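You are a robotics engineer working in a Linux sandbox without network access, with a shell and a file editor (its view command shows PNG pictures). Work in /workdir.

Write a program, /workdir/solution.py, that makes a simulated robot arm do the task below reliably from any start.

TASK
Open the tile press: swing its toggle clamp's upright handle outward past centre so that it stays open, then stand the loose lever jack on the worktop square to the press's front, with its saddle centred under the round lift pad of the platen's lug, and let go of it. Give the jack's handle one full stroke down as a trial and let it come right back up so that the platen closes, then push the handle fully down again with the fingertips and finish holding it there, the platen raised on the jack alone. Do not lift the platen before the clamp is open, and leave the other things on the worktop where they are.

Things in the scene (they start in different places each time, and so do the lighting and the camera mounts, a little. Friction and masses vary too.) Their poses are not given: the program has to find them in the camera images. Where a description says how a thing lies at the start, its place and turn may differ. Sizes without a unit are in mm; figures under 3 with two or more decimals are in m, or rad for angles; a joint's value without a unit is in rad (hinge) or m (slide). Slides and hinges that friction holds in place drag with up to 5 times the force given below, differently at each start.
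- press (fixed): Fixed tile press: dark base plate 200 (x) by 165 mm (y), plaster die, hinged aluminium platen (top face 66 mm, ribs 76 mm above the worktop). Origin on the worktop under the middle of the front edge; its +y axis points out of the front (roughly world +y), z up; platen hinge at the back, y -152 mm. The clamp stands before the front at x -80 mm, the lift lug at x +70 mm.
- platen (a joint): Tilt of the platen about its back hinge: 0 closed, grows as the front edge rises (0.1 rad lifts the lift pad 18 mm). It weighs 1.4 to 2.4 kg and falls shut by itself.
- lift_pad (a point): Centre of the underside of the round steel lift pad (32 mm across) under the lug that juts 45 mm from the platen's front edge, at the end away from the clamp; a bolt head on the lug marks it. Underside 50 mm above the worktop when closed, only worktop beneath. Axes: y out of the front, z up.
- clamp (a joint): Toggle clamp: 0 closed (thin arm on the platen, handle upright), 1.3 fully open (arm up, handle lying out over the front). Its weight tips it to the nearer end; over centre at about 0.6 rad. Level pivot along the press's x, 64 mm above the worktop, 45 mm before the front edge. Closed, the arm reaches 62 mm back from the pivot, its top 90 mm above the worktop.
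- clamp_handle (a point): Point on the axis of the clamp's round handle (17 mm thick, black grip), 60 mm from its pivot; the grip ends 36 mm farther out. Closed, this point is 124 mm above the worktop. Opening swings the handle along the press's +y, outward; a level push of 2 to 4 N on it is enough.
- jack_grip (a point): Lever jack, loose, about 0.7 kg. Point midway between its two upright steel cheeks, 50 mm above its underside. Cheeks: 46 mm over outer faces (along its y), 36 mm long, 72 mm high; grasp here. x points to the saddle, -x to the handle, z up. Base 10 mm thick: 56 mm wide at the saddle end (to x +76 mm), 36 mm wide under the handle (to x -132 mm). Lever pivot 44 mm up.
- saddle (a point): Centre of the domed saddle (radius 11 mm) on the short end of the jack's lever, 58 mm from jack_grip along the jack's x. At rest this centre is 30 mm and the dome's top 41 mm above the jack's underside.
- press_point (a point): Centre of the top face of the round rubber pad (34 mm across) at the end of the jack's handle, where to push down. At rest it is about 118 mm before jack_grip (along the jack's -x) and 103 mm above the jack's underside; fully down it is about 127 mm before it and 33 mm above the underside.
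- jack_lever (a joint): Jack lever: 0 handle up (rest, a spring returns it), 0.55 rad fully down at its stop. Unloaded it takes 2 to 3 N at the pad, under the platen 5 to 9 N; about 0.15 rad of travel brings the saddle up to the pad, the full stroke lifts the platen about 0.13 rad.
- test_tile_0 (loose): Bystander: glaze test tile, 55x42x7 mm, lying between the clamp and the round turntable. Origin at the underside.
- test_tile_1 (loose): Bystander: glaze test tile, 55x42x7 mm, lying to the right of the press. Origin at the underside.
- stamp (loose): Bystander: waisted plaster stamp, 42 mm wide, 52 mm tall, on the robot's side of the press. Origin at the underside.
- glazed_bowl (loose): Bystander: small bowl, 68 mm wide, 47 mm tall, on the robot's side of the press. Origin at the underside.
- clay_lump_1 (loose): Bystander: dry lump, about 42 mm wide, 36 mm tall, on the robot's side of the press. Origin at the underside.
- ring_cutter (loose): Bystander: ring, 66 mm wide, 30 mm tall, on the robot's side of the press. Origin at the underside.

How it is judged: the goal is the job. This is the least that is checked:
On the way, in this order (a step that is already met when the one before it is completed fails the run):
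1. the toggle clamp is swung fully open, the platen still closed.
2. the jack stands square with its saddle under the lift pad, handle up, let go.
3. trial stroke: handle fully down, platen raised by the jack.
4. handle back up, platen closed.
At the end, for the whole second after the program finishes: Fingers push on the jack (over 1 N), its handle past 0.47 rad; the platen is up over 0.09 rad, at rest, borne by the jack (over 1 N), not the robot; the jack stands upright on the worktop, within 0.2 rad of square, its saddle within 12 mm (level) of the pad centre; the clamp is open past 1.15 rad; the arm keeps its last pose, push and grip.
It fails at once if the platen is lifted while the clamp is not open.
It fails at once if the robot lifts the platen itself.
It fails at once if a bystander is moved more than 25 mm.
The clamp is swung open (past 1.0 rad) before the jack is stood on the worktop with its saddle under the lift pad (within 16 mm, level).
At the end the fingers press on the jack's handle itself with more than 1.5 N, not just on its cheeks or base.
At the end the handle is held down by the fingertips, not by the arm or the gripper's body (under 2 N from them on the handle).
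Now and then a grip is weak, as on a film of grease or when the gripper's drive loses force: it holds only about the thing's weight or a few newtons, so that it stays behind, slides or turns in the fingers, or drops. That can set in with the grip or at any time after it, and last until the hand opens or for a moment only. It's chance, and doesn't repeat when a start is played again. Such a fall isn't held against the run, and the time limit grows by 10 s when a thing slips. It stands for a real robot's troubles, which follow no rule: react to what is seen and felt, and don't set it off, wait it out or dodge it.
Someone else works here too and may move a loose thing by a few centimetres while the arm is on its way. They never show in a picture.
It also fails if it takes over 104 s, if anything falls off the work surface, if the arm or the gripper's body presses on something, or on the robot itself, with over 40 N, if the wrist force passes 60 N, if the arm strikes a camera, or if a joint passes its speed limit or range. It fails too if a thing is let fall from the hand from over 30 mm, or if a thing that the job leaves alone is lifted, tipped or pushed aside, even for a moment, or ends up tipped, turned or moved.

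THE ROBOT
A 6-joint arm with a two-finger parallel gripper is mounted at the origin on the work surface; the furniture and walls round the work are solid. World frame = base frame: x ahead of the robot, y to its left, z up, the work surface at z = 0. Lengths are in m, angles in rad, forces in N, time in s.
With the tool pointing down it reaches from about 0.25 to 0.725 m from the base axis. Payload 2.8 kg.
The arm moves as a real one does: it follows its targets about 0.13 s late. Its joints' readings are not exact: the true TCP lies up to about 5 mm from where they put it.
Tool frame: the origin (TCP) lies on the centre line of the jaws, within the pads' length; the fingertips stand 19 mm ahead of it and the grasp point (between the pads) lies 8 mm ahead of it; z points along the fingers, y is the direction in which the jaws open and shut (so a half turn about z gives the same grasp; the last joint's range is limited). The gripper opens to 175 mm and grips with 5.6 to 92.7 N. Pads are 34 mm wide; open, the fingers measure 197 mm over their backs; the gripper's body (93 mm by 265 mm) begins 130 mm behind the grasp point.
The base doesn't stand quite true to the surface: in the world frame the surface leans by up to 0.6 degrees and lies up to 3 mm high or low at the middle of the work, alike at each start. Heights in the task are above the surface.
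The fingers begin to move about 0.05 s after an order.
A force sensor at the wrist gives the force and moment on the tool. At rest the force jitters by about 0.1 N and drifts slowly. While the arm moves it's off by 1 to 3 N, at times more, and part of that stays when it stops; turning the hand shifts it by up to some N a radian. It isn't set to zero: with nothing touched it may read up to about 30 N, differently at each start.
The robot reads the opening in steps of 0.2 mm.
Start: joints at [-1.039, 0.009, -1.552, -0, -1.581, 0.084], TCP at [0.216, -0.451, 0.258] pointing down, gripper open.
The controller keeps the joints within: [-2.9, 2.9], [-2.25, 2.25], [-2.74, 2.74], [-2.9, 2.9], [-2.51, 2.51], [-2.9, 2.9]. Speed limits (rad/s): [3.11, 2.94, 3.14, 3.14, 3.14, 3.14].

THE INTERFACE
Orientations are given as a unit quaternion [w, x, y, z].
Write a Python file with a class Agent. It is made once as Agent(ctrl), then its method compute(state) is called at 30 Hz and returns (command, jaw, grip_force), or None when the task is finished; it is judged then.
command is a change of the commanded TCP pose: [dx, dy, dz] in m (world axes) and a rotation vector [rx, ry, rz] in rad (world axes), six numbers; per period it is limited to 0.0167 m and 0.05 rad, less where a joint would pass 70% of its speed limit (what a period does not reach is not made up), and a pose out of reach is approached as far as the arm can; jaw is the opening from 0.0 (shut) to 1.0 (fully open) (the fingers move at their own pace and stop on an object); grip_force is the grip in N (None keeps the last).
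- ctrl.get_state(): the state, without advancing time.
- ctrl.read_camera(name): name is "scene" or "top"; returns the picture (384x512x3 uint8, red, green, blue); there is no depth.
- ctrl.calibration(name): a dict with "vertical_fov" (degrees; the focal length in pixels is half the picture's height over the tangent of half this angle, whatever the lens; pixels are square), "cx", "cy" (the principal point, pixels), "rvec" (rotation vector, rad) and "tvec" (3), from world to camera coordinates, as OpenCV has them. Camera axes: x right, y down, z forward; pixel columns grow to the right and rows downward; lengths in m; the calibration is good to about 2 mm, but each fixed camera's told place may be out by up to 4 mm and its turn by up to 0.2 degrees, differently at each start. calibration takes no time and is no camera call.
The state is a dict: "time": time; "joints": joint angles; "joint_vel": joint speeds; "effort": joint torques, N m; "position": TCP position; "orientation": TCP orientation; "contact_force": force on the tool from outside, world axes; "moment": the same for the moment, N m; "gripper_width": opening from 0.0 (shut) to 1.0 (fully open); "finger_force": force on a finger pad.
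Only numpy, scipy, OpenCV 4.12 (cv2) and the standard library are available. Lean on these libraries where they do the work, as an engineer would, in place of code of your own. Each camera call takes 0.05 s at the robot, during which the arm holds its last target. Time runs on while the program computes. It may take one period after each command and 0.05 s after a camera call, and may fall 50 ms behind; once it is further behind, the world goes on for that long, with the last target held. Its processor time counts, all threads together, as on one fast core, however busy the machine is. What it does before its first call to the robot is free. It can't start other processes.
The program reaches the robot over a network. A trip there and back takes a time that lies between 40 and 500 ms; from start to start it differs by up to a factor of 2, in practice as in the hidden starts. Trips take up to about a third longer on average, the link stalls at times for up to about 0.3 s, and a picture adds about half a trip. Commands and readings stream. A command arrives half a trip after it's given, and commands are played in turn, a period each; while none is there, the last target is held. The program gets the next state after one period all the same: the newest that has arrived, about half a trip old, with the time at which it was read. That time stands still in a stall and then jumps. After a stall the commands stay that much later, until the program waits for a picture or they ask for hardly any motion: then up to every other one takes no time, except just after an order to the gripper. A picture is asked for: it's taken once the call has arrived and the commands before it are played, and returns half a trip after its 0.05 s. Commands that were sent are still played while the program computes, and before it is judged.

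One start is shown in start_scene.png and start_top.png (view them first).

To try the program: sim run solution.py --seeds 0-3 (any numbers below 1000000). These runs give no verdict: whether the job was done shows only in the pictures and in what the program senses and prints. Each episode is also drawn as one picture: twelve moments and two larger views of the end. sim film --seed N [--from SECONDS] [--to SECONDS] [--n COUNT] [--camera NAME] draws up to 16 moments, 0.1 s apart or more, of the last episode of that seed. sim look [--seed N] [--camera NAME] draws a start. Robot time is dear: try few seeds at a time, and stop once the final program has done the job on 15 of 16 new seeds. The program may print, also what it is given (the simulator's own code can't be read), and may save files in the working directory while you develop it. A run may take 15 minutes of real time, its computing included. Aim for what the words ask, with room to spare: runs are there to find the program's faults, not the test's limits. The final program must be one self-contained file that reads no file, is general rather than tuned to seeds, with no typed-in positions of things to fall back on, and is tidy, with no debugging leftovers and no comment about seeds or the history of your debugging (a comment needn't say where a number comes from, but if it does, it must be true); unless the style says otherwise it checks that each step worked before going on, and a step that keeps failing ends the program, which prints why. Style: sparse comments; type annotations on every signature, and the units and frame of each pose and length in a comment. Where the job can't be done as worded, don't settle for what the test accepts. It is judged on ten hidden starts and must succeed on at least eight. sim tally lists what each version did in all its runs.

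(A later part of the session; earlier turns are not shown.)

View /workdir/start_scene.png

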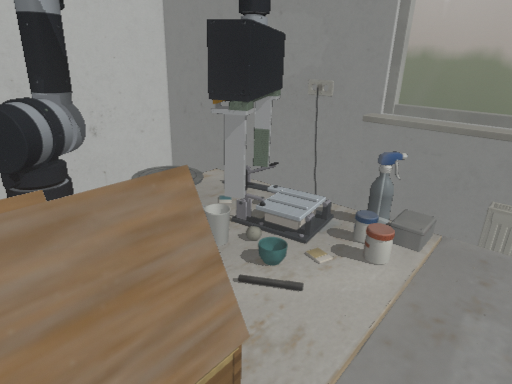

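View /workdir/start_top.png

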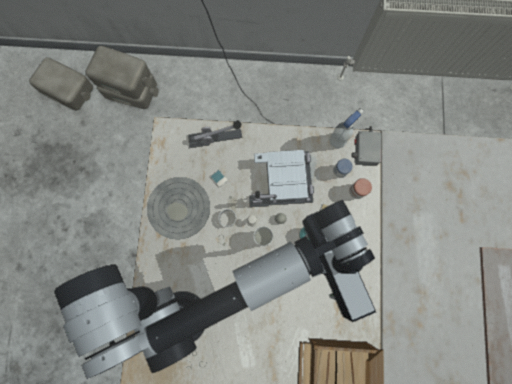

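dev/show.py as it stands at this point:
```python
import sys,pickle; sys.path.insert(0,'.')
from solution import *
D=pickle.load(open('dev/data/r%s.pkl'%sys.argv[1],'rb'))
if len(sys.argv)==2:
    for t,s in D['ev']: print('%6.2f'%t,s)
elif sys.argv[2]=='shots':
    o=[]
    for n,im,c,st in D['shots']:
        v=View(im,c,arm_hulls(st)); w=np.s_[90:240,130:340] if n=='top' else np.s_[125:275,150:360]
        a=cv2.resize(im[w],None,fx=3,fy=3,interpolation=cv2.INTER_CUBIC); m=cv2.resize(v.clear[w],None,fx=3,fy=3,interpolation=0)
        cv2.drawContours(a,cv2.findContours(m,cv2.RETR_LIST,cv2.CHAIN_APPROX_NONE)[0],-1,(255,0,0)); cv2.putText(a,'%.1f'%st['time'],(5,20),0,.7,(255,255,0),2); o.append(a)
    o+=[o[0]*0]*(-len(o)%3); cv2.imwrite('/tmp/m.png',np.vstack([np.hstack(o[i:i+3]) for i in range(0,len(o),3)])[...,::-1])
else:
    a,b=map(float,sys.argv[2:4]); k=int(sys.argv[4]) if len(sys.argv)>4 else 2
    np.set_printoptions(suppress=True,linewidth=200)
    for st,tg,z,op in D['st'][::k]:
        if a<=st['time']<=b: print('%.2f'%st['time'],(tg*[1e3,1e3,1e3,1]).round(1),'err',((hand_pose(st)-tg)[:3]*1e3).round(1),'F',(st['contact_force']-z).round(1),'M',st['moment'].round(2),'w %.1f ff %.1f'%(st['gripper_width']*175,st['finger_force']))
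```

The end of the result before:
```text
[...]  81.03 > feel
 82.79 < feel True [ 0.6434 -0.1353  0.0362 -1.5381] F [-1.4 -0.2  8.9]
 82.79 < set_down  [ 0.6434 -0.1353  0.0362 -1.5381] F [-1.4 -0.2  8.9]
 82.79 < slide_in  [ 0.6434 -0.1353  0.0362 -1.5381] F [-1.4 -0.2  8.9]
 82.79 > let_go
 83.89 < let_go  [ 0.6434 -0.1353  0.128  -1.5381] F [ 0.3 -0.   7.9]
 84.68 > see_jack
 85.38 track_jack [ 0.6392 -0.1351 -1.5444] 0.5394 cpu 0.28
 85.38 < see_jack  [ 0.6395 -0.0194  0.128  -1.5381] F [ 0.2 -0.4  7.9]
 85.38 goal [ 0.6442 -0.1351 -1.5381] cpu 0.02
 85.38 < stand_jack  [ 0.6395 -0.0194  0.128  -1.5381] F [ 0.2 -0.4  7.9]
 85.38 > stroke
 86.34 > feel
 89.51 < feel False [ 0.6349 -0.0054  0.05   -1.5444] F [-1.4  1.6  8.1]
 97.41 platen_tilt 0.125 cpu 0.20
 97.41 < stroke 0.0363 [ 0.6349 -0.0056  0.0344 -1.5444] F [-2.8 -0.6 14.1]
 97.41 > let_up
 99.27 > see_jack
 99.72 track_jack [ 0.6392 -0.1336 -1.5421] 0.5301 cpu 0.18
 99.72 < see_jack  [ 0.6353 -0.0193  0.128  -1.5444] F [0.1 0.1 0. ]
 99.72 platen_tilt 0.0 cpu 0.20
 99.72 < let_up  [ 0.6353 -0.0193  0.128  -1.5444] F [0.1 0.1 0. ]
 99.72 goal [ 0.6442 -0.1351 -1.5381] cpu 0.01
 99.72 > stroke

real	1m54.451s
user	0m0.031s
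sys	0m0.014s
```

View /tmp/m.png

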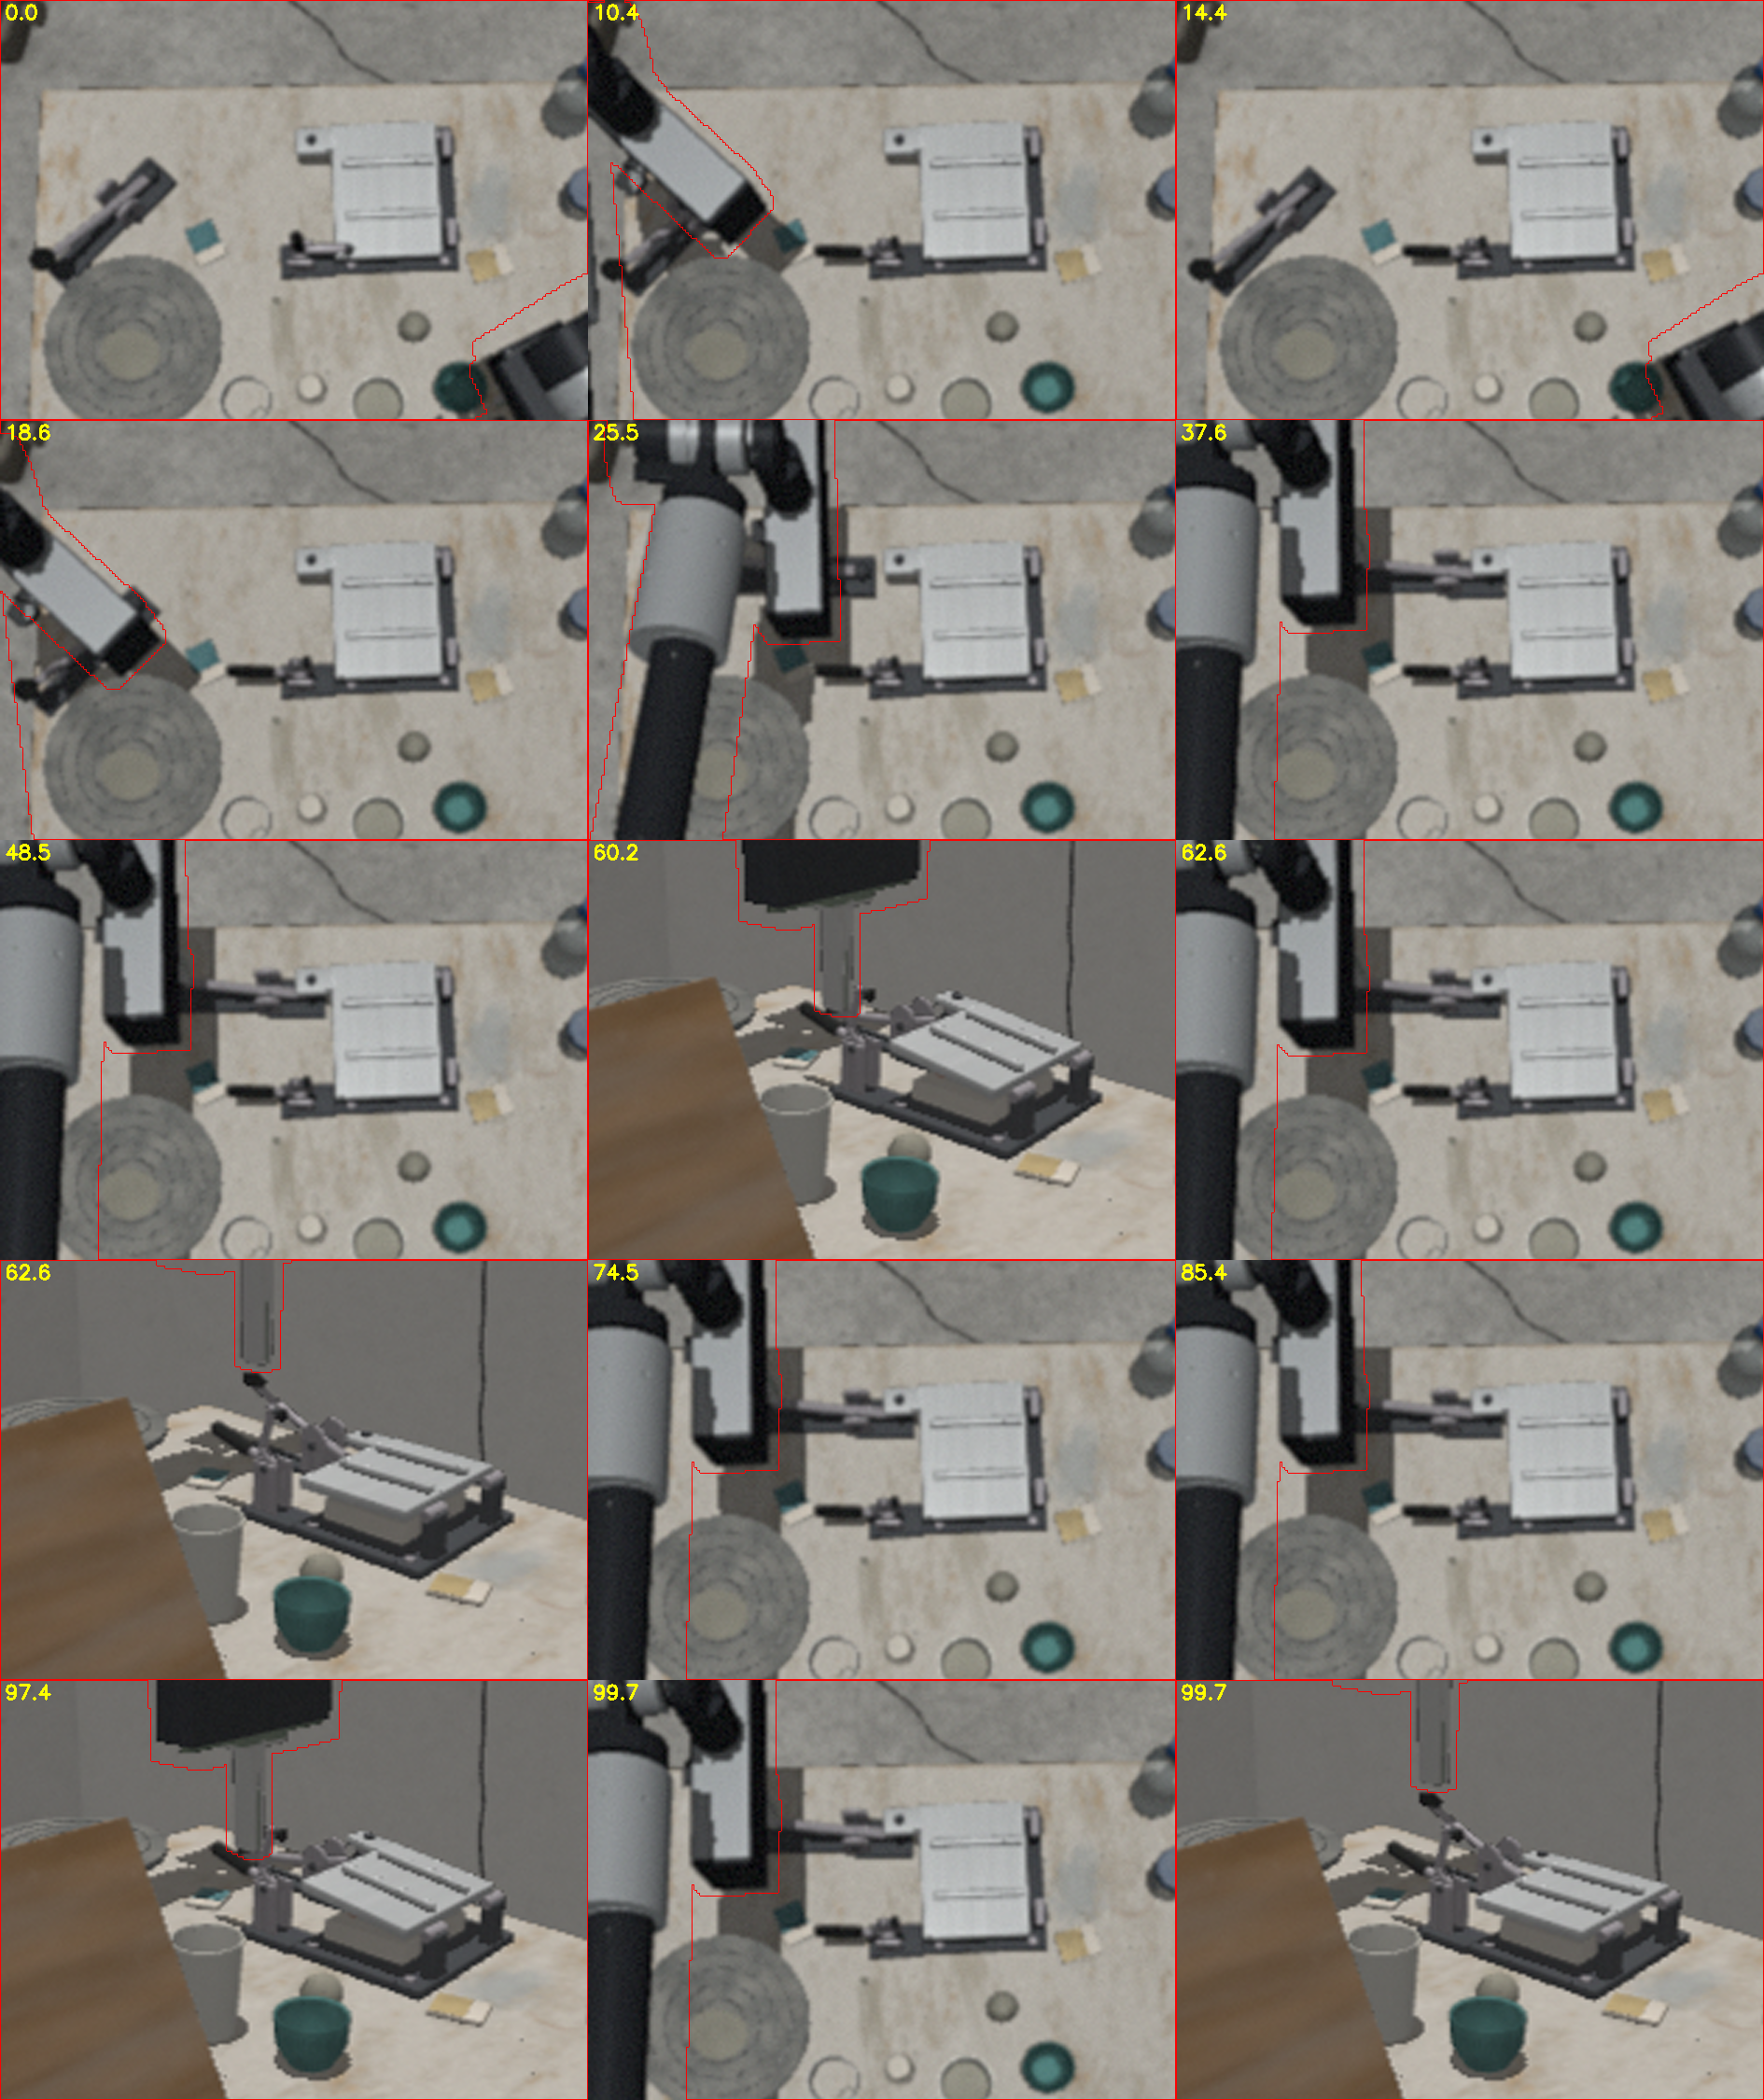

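```bash
cd /workdir; python3 dev/show.py 3 4.4 7.3 5; echo; python3 dev/show.py 3 21.3 23.2 2; echo; python3 dev/show.py 3 23.2 25.5 4; echo;  python3 dev/show.py 3 26.8 28.8 3; echo; python3 dev/show.py 3 49.5 61 7
```

```text
4.53 [ 497.2 -214.7  144.     0. ] err [ 0.1 -2.8  0.4] F [-0.3  0.2  0.4] M [ 0.   -0.12  0.01] w 0.5 ff 0.0
4.69 [ 496.9 -205.7  144.     0. ] err [  0.5 -11.5   0.2] F [-0.1 -0.1  0.7] M [-0.04 -0.1   0.01] w 0.5 ff 0.0
4.84 [ 496.6 -195.8  144.     0. ] err [  0.2 -18.   -1.6] F [-0.3  0.3 -1.3] M [-0.05 -0.12  0.01] w 0.5 ff 0.0
5.03 [ 496.3 -186.7  144.4    0. ] err [  0.3 -17.3  -1.2] F [ 0.8 -0.  -0.4] M [ 0.   -0.11  0.01] w 0.5 ff 0.0
5.20 [ 496.  -176.7  143.8    0. ] err [  0.6 -17.2   0.6] F [-0.4  0.1 -0.1] M [ 0.01 -0.11  0.01] w 0.5 ff 0.0
5.35 [ 495.7 -168.   142.2    0. ] err [  0.7 -18.1   2.6] F [ 0.5 -0.7  1.5] M [-0.26 -0.07 -0.  ] w 0.5 ff 0.5
5.52 [ 495.4 -159.   139.4    0. ] err [  0.7 -17.4   4.7] F [-0.2 -0.4  0.6] M [-0.15 -0.14  0.  ] w 0.5 ff 0.4
5.67 [ 495.1 -150.7  135.8    0. ] err [  0.6 -17.2   6.6] F [-0.  -0.3  1.5] M [-0.12 -0.14 -0.  ] w 0.5 ff 0.3
5.87 [ 494.8 -142.2  130.8    0. ] err [  0.5 -15.4   8.2] F [-0.1  0.8  0.8] M [-0.05 -0.14  0.  ] w 0.5 ff 0.3
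6.03 [ 494.6 -134.9  125.2    0. ] err [  0.5 -14.8  10.2] F [-0.7 -0.2  0.3] M [-0.03 -0.11  0.02] w 0.5 ff 0.2
6.17 [ 494.4 -128.3  119.     0. ] err [  0.4 -13.9  11.9] F [-0.4 -0.7  0.5] M [ 0.02 -0.11  0.02] w 0.5 ff 0.1
6.36 [ 494.2 -122.   111.4    0. ] err [  0.4 -12.1  13.3] F [ 0.1  1.2 -0.3] M [ 0.01 -0.11  0.01] w 0.5 ff 0.0
6.51 [ 494.  -117.1  103.8    0. ] err [  0.4 -11.1  15.2] F [-0.4 -0.2  0.4] M [ 0.01 -0.11  0.  ] w 0.5 ff 0.0
6.69 [ 494.  -115.6  100.9    0. ] err [ 0.3 -6.  10.1] F [-0.1  1.2 -0.3] M [ 0.02 -0.1  -0.  ] w 0.5 ff 0.0
6.86 [ 494.  -115.6  100.9    0. ] err [ 0.3 -1.4  3.8] F [-0.3  0.9 -0.7] M [ 0.03 -0.1   0.01] w 0.5 ff 0.0
7.03 [ 494.  -115.6  100.9    0. ] err [ 0.4 -0.1  1.7] F [-0.1 -0.  -0.1] M [ 0.01 -0.1   0.  ] w 0.5 ff 0.0
7.20 [ 494.  -115.6  100.9    0. ] err [ 0.3 -0.1  0.9] F [-0.2  0.  -0. ] M [ 0.   -0.1   0.01] w 0.5 ff 0.0

21.30 [559.8  84.5  36.   -0.7] err [-0.1 -0.1  3. ] F [-0.2  0.2 -0.5] M [ 0.01 -0.13  0.06] w 100.1 ff 0.0
21.38 [559.8  84.5  36.   -0.7] err [-0.2 -0.1  1. ] F [-0.6  0.1 -0.4] M [ 0.01 -0.1   0.05] w 100.1 ff 0.0
21.43 [559.8  84.5  36.   -0.7] err [-0.3 -0.1  0.3] F [-0.3  0.4 -0.4] M [ 0.01 -0.1   0.06] w 100.1 ff 0.0
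21.51 [559.8  84.5  36.   -0.7] err [-0.1 -0.1  0.3] F [-0.   0.3  0.1] M [ 0.02 -0.12  0.06] w 100.1 ff 0.0
21.56 [559.8  84.5  36.   -0.7] err [-0.  -0.1  0.3] F [-0.   0.   0.1] M [ 0.   -0.11  0.06] w 100.1 ff 0.0
21.64 [559.8  84.5  36.   -0.7] err [ 0.  -0.1  0.3] F [-0.1 -0.2 -0. ] M [ 0.01 -0.1   0.06] w 100.1 ff 0.0
21.71 [559.8  84.5  36.   -0.7] err [ 0.  -0.1  0.3] F [ 0.  -0.1 -0. ] M [ 0.   -0.11  0.06] w 100.1 ff 0.0
21.75 [559.8  84.5  36.   -0.7] err [ 0.  -0.1  0.3] F [-0.1 -0.1  0.1] M [ 0.   -0.11  0.05] w 100.1 ff 0.0
21.83 [559.8  84.5  36.   -0.7] err [ 0.  -0.1  0.3] F [-0.1 -0.2  0.1] M [ 0.   -0.09  0.06] w 92.9 ff 0.0
21.91 [559.8  84.5  36.   -0.7] err [ 0.  -0.1  0.3] F [ 0.1 -0.1 -0.1] M [ 0.01 -0.11  0.06] w 76.6 ff 0.0
21.98 [559.8  84.5  36.   -0.7] err [0.3 0.1 0.3] F [ 9.8 13.1 -4.5] M [ 1.97 -1.54  0.04] w 60.2 ff 1.2
22.04 [559.8  84.5  36.   -0.7] err [ 0.4 -0.2  0.3] F [-7.2 -3.6  7.3] M [-0.08  1.14  0.49] w 45.9 ff 59.4
22.10 [559.8  84.5  36.   -0.7] err [ 0.5 -0.2  0.3] F [0.7 0.1 0.8] M [ 0.21 -0.39  0.04] w 45.9 ff 59.4
22.18 [559.8  84.5  36.   -0.7] err [ 0.6 -0.2  0.3] F [0.8 0.1 0.8] M [ 0.19 -0.4   0.04] w 45.9 ff 59.4
22.23 [559.8  84.5  36.   -0.7] err [ 0.6 -0.2  0.3] F [0.8 0.1 0.8] M [ 0.19 -0.39  0.05] w 45.9 ff 59.4
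22.28 [559.8  84.5  36.8  -0.7] err [ 0.6 -0.2 -0.5] F [0.8 0.2 0.8] M [ 0.21 -0.39  0.05] w 45.9 ff 59.4
22.35 [559.8  84.5  38.8  -0.7] err [ 0.6 -0.2 -2.5] F [0.7 0.1 0.8] M [ 0.2  -0.39  0.04] w 45.9 ff 59.4
22.43 [559.8  84.5  41.8  -0.7] err [ 0.6 -0.2 -5.5] F [0.7 0.1 0.7] M [ 0.19 -0.38  0.04] w 45.9 ff 59.4
22.48 [559.8  84.5  45.8  -0.7] err [ 0.6 -0.2 -9.5] F [0.7 0.1 0.8] M [ 0.19 -0.39  0.05] w 45.9 ff 59.4
22.55 [559.8  84.5  49.2  -0.7] err [  0.6  -0.2 -12.9] F [1.7 0.1 0.2] M [ 0.23 -0.58  0.04] w 45.9 ff 59.4
22.63 [559.8  84.5  51.4  -0.7] err [ -0.7  -0.5 -15. ] F [ 1.8  0.4 -2.9] M [ 0.21 -0.62  0.03] w 45.9 ff 59.4
22.70 [559.8  84.5  52.   -0.7] err [ -3.   -1.  -14.8] F [-1.3 -0.3 -8.4] M [-0.07 -0.    0.07] w 45.9 ff 59.4
22.77 [559.8  84.5  52.   -0.7] err [ -3.4  -1.1 -11.6] F [-0.5  0.7 -9.1] M [-0.08 -0.08  0.06] w 45.9 ff 59.4
22.84 [559.8  84.5  52.   -0.7] err [-1.9 -0.8 -6.3] F [ 0.2  0.  -7.3] M [-0.04 -0.24  0.06] w 45.9 ff 59.4
22.88 [559.8  84.5  52.   -0.7] err [-1.  -0.6 -3.7] F [-0.3  0.  -6.7] M [-0.06 -0.27  0.05] w 45.9 ff 59.4
22.97 [559.8  84.5  52.   -0.7] err [ 0.  -0.3 -0.7] F [ 0.4  0.1 -6.3] M [-0.05 -0.27  0.06] w 45.9 ff 59.4
23.03 [559.8  84.5  52.   -0.7] err [-0.  -0.3 -0.1] F [ 0.3 -0.1 -7.3] M [-0.06 -0.23  0.05] w 45.9 ff 59.4
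23.10 [559.8  84.5  52.   -0.7] err [-0.2 -0.4 -0.1] F [-0.2  0.1 -7.6] M [-0.07 -0.19  0.05] w 45.9 ff 59.4
23.17 [560.4  83.7  52.   -0.8] err [-0.9  0.4 -0.1] F [ 0.1  0.  -0. ] M [-0.05 -0.21  0.06] w 45.9 ff 59.4

23.31 [564.2  79.2  52.   -0.8] err [-4.5  4.9  0. ] F [ 0.3 -0.1 -0.1] M [-0.07 -0.21  0.07] w 45.9 ff 59.4
23.44 [571.1  70.5  52.   -0.8] err [-10.9  13.4   0.6] F [-0.2  0.9 -0.8] M [ 0.03 -0.11  0.05] w 45.9 ff 59.4
23.57 [580.4  58.4  52.   -0.9] err [-16.9  22.9   2.5] F [0.1 1.2 0.1] M [ 0.04 -0.13  0.07] w 45.9 ff 59.4
23.70 [589.4  45.7  52.   -1. ] err [-20.2  28.2   2.1] F [-0.9  0.1  0.3] M [ 0.03 -0.11  0.07] w 45.9 ff 59.4
23.82 [598.   32.9  52.   -1. ] err [-21.3  30.4   0.9] F [0.7 1.3 0.3] M [-0.03 -0.17  0.07] w 45.9 ff 59.4
23.96 [606.2  19.9  52.   -1.1] err [-20.3  30.7   0.4] F [-0.1  0.7  0.5] M [-0.08 -0.19  0.07] w 45.9 ff 59.4
24.09 [613.8   6.6  52.   -1.2] err [-19.1  31.1   0.3] F [ 0.5  0.9 -0.8] M [-0.08 -0.19  0.08] w 45.9 ff 59.4
24.21 [620.8  -6.9  52.   -1.2] err [-18.8  33.3   0.3] F [ 1.3 -0.1 -0.2] M [-0.07 -0.18  0.06] w 45.9 ff 59.4
24.37 [627.1 -20.8  52.   -1.3] err [-15.9  31.5   0.3] F [ 0.7 -1.  -0.2] M [-0.09 -0.18  0.08] w 45.9 ff 59.4
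24.50 [632.6 -35.   52.   -1.4] err [-14.2  32.3   0.2] F [-1.   0.3  1.7] M [-0.09 -0.17  0.08] w 45.9 ff 59.4
24.62 [637.2 -49.6  52.   -1.4] err [-12.6  34.    0.2] F [0.1 0.3 0.9] M [-0.09 -0.17  0.08] w 45.9 ff 59.4
24.77 [640.5 -64.3  52.   -1.5] err [-9.8 33.7  0.2] F [ 0.7 -0.9  0.4] M [-0.1  -0.17  0.07] w 45.9 ff 59.4
24.90 [642.  -75.   52.   -1.5] err [-6.2 29.9  0.1] F [0.6 0.  0.7] M [-0.1  -0.15  0.07] w 45.9 ff 59.4
25.02 [642.4 -80.2  52.   -1.5] err [-3.  21.3  0.1] F [1.2 0.2 1. ] M [-0.18 -0.18  0.05] w 45.9 ff 59.4
25.17 [642.4 -80.2  52.   -1.5] err [-0.9  8.  -0. ] F [ 0.9 -0.  -0.3] M [-0.24 -0.16  0.06] w 45.9 ff 59.4
25.30 [642.4 -80.2  52.   -1.5] err [-0.3  0.9  0.1] F [ 0.4 -1.4  0.5] M [-0.29 -0.13  0.07] w 45.9 ff 59.4
25.41 [642.4 -80.2  52.   -1.5] err [-0.1 -0.3  0.3] F [-0.  -0.2  0. ] M [-0.16 -0.12  0.07] w 45.9 ff 59.4

26.84 [640.9 -80.1  40.7  -1.5] err [-0.  -0.1  1. ] F [-0.  -0.  -0.2] M [-0.11 -0.1   0.07] w 45.9 ff 59.4
26.95 [640.9 -80.1  39.9  -1.5] err [-0.  -0.1  1.5] F [ 0.1 -0.1 -0.1] M [-0.11 -0.11  0.07] w 45.9 ff 59.4
27.04 [640.9 -80.1  39.5  -1.5] err [ 0.  -0.1  1.9] F [ 0.  -0.2  0.1] M [-0.12 -0.1   0.07] w 45.9 ff 59.4
27.13 [640.9 -80.1  39.3  -1.5] err [ 0.2 -0.1  1.9] F [-0.  -0.2  0.3] M [-0.12 -0.14  0.07] w 45.9 ff 59.4
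27.25 [640.9 -80.1  38.8  -1.5] err [ 0.1 -0.1  1.6] F [-0.1  0.3 -0.3] M [-0.11 -0.11  0.07] w 45.9 ff 59.4
27.35 [640.9 -80.1  38.   -1.5] err [-0.1 -0.1  1.8] F [-0.2  0.1 -0.1] M [-0.13 -0.11  0.07] w 45.9 ff 59.4
27.43 [640.9 -80.1  37.6  -1.5] err [-0.  -0.1  1.9] F [-0.2 -0.2 -0.1] M [-0.12 -0.1   0.08] w 45.9 ff 59.4
27.54 [640.9 -80.1  37.2  -1.5] err [ 0.1 -0.1  1.8] F [-0.1 -0.1 -0.5] M [-0.13 -0.13  0.06] w 45.9 ff 59.4
27.63 [640.9 -80.1  36.6  -1.5] err [-0.  -0.1  1.8] F [ 0.2 -0.3 -0.4] M [-0.11 -0.11  0.07] w 45.9 ff 59.4
27.73 [640.9 -80.1  36.   -1.5] err [-0.1 -0.1  1.8] F [ 0.  -0.3 -0. ] M [-0.12 -0.11  0.07] w 45.9 ff 59.4
27.85 [640.9 -80.1  35.6  -1.5] err [ 0.  -0.1  1.8] F [ 0.  -0.3 -0. ] M [-0.12 -0.11  0.06] w 45.9 ff 59.4
27.94 [640.9 -80.1  35.1  -1.5] err [ 0.  -0.1  1.8] F [ 0.3 -0.2 -0.3] M [-0.12 -0.11  0.07] w 45.9 ff 59.4
28.03 [640.9 -80.1  34.5  -1.5] err [-0.  -0.1  1.9] F [-0.2 -0.1 -0.2] M [-0.1  -0.11  0.06] w 45.9 ff 59.4
28.14 [640.9 -80.1  34.   -1.5] err [-0.  -0.1  1.8] F [ 0.1 -0.4  0.2] M [-0.08 -0.1   0.07] w 45.9 ff 59.4
28.24 [640.9 -80.1  34.   -1.5] err [ 0.  -0.1  1.6] F [-0.5 -0.   5.3] M [-0.    0.16  0.07] w 45.9 ff 59.4
28.34 [641.  -80.2  35.6  -1.5] err [ 0.1 -0.  -0. ] F [-1.6  0.2  8.9] M [-0.01  0.57  0.08] w 45.9 ff 59.4
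28.45 [641.  -80.2  37.3  -1.5] err [ 0.1 -0.  -1.7] F [-2.6  0.6 13.7] M [0.08 1.01 0.1 ] w 45.9 ff 59.4
28.54 [641.  -80.2  38.6  -1.5] err [ 0.1 -0.  -3. ] F [-2.5  0.5 13.8] M [0.07 1.03 0.09] w 45.9 ff 59.4
28.65 [641.  -80.2  38.6  -1.5] err [ 0.1 -0.  -3. ] F [-2.7  0.6 13.8] M [0.08 1.02 0.06] w 45.9 ff 59.4
28.74 [641.  -80.2  38.6  -1.5] err [ 0.1 -0.  -3. ] F [-1.1  0.3 12.9] M [0.04 0.5  0.06] w 45.9 ff 59.4

49.63 [635.3 -19.1 125.2  -1.5] err [ 0.1 -0.3  3.5] F [ 0.1 -0.1 -0.2] M [-0.   -0.1   0.06] w 0.5 ff 0.0
49.87 [635.3 -19.1 113.8  -1.5] err [ 0.4 -0.3 13.9] F [-0.3 -0.5 -0.1] M [ 0.01 -0.11  0.07] w 0.5 ff 0.0
50.10 [635.2 -17.6 104.8  -1.5] err [ 0.3 -1.7 14.3] F [-0.5 -0.4 -0.5] M [ 0.   -0.09  0.09] w 0.5 ff 0.0
50.33 [635.1 -13.7  95.2  -1.5] err [ 0.1 -5.7 13.5] F [-0.5 -0.  -1.1] M [ 0.01 -0.11  0.07] w 0.5 ff 0.0
50.57 [635.1 -10.6  85.8  -1.5] err [ 0.2 -5.5 13.3] F [-0.9 -0.5  1. ] M [-0.2  -0.1   0.08] w 0.5 ff 0.6
50.77 [635.   -8.1  76.4  -1.5] err [ 0.2 -4.3 14.3] F [-0.1 -1.9  0.6] M [-0.39 -0.16  0.05] w 0.5 ff 0.6
51.02 [635.   -6.2  66.3  -1.5] err [ 0.2 -3.2 14.5] F [-0.9 -2.2  5.6] M [-0.51  0.11  0.07] w 0.5 ff 3.1
51.27 [634.9  -5.   55.9  -1.5] err [ 0.2 -1.9 14.3] F [-1.2 -0.8  5.1] M [-0.1   0.11  0.07] w 0.5 ff 3.3
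51.50 [634.9  -4.7  50.   -1.5] err [ 0.2 -0.8 10.9] F [-1.3  1.1  7.2] M [0.27 0.34 0.08] w 0.5 ff 4.1
51.73 [634.9  -4.7  50.   -1.5] err [0.2 0.2 2. ] F [-1.1  2.2  7.7] M [0.49 0.13 0.07] w 0.5 ff 4.1
51.95 [634.9  -4.7  50.   -1.5] err [0.2 0.2 1.1] F [-1.6  1.9  7.8] M [0.5  0.28 0.07] w 0.5 ff 4.1
52.20 [634.9  -4.7  50.   -1.5] err [0.2 0.2 1. ] F [-1.7  1.9  7.9] M [0.5  0.29 0.07] w 0.5 ff 4.1
52.42 [634.9  -4.6  49.2  -1.5] err [0.2 0.2 1.9] F [-1.8  1.9  7.7] M [0.51 0.29 0.07] w 0.5 ff 4.1
52.67 [634.9  -4.6  48.9  -1.5] err [0.2 0.2 1.9] F [-1.8  2.3  7.9] M [0.57 0.35 0.07] w 0.5 ff 4.1
52.89 [634.9  -4.6  48.2  -1.5] err [0.2 0.2 1.9] F [-1.8  2.5  8. ] M [0.71 0.34 0.07] w 0.5 ff 4.1
53.11 [634.9  -4.6  47.7  -1.5] err [0.2 0.2 1.9] F [-1.8  2.7  7.9] M [0.72 0.3  0.08] w 0.5 ff 4.1
53.37 [634.9  -4.6  47.2  -1.5] err [0.2 0.2 1.9] F [-1.8  2.7  8. ] M [0.79 0.32 0.08] w 0.5 ff 4.1
53.61 [634.9  -4.6  46.5  -1.5] err [0.2 0.2 1.9] F [-1.7  1.9  7.7] M [0.53 0.3  0.07] w 0.5 ff 4.1
53.83 [634.9  -4.6  46.   -1.5] err [0.2 0.2 1.9] F [-1.7  2.3  7.6] M [0.64 0.3  0.07] w 0.5 ff 4.1
54.07 [634.9  -4.5  45.4  -1.5] err [0.2 0.2 1.9] F [-1.8  2.5  7.7] M [0.7  0.3  0.07] w 0.5 ff 4.1
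54.31 [634.9  -4.5  44.8  -1.5] err [0.2 0.2 1.9] F [-1.6  2.8  7.9] M [0.76 0.31 0.08] w 0.5 ff 4.1
54.52 [634.9  -4.5  44.3  -1.5] err [0.2 0.2 1.9] F [-1.8  2.7  8. ] M [0.81 0.32 0.07] w 0.5 ff 4.1
54.77 [634.9  -4.5  43.8  -1.5] err [0.2 0.2 1.9] F [-1.5  3.3  7.8] M [0.84 0.31 0.08] w 0.5 ff 4.1
54.98 [634.9  -4.5  43.2  -1.5] err [0.2 0.2 1.9] F [-1.7  3.2  8.1] M [0.88 0.32 0.08] w 0.5 ff 4.1
55.23 [634.9  -4.5  42.6  -1.5] err [0.2 0.2 1.9] F [-1.8  3.1  7.9] M [0.88 0.31 0.08] w 0.5 ff 4.1
55.47 [634.9  -4.6  42.1  -1.5] err [0.2 0.2 1.9] F [-1.9  3.2  7.8] M [0.89 0.32 0.08] w 0.5 ff 4.1
55.70 [634.9  -4.6  41.6  -1.5] err [0.2 0.2 1.9] F [-2.   3.   7.9] M [0.87 0.32 0.09] w 0.5 ff 4.0
55.93 [634.9  -4.6  41.   -1.5] err [0.2 0.2 1.9] F [-1.8  3.1  8.1] M [0.85 0.3  0.08] w 0.5 ff 4.0
56.15 [634.9  -4.6  40.4  -1.5] err [0.2 0.3 1.9] F [-1.8  2.9  7.8] M [0.83 0.31 0.08] w 0.5 ff 4.0
56.41 [634.9  -4.6  39.8  -1.5] err [0.2 0.3 1.9] F [-1.7  2.8  7.9] M [0.78 0.3  0.07] w 0.5 ff 4.1
56.63 [634.9  -4.6  39.3  -1.5] err [0.2 0.3 1.9] F [-1.8  2.7  7.8] M [0.73 0.31 0.07] w 0.5 ff 4.0
56.85 [634.9  -4.6  38.7  -1.5] err [0.2 0.3 1.9] F [-1.6  2.3  7.7] M [0.67 0.31 0.07] w 0.5 ff 4.0
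57.11 [634.9  -4.7  38.1  -1.5] err [0.2 0.3 1.9] F [-1.6  1.9  7.7] M [0.58 0.3  0.08] w 0.5 ff 4.0
57.34 [634.9  -4.7  37.5  -1.5] err [0.2 0.3 1.9] F [-1.7  2.1  7.9] M [0.49 0.3  0.06] w 0.5 ff 4.0
57.58 [634.9  -4.7  36.9  -1.5] err [0.2 0.4 1.9] F [-1.6  1.6  7.8] M [0.39 0.29 0.07] w 0.5 ff 4.0
57.80 [634.9  -4.7  36.3  -1.5] err [0.2 0.4 1.9] F [-1.6  1.1  7.9] M [0.29 0.29 0.07] w 0.5 ff 4.1
58.02 [634.9  -4.8  35.8  -1.5] err [0.2 0.4 1.9] F [-1.7  0.6  7.7] M [0.19 0.29 0.06] w 0.5 ff 4.1
58.26 [634.9  -4.8  35.2  -1.5] err [0.2 0.4 1.9] F [-1.6  0.4  7.8] M [0.08 0.28 0.07] w 0.5 ff 4.0
58.50 [634.9  -4.8  34.9  -1.5] err [0.3 0.4 1.9] F [-2.1  0.2  9.9] M [0.02 0.43 0.05] w 0.5 ff 5.1
58.73 [634.9  -4.8  34.6  -1.5] err [0.3 0.4 1.9] F [-2.6  0.1 11.5] M [-0.02  0.55  0.05] w 0.5 ff 5.9
58.95 [634.9  -4.8  34.5  -1.5] err [0.3 0.5 1.9] F [-2.9  0.1 12.5] M [-0.04  0.62  0.05] w 0.5 ff 6.3
59.19 [634.9  -4.8  34.5  -1.5] err [0.3 0.5 1.9] F [-3.2  0.1 13. ] M [-0.05  0.66  0.05] w 0.5 ff 6.6
59.43 [634.9  -4.8  34.4  -1.5] err [0.3 0.5 1.9] F [-3.3  0.1 13.2] M [-0.05  0.69  0.05] w 0.5 ff 6.8
59.67 [634.9  -4.9  34.4  -1.5] err [0.3 0.5 1.9] F [-3.3  0.  13.6] M [-0.05  0.71  0.05] w 0.5 ff 6.9
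59.89 [634.9  -4.9  34.4  -1.5] err [0.3 0.5 1.9] F [-3.4  0.  13.6] M [-0.05  0.72  0.05] w 0.5 ff 6.9
60.13 [634.9  -4.9  34.4  -1.5] err [0.3 0.5 1.9] F [-3.3  0.1 13.6] M [-0.06  0.71  0.03] w 0.5 ff 6.9
60.74 [634.9  -5.   40.2  -1.5] err [ 0.3  0.6 -3.9] F [-3.3  0.1 13.5] M [-0.06  0.71  0.04] w 0.5 ff 6.9
60.97 [635.   -5.5  57.6  -1.5] err [  0.2   1.1 -21.2] F [-1.1  0.4 12.6] M [-0.    0.03  0.07] w 0.5 ff 6.6
```

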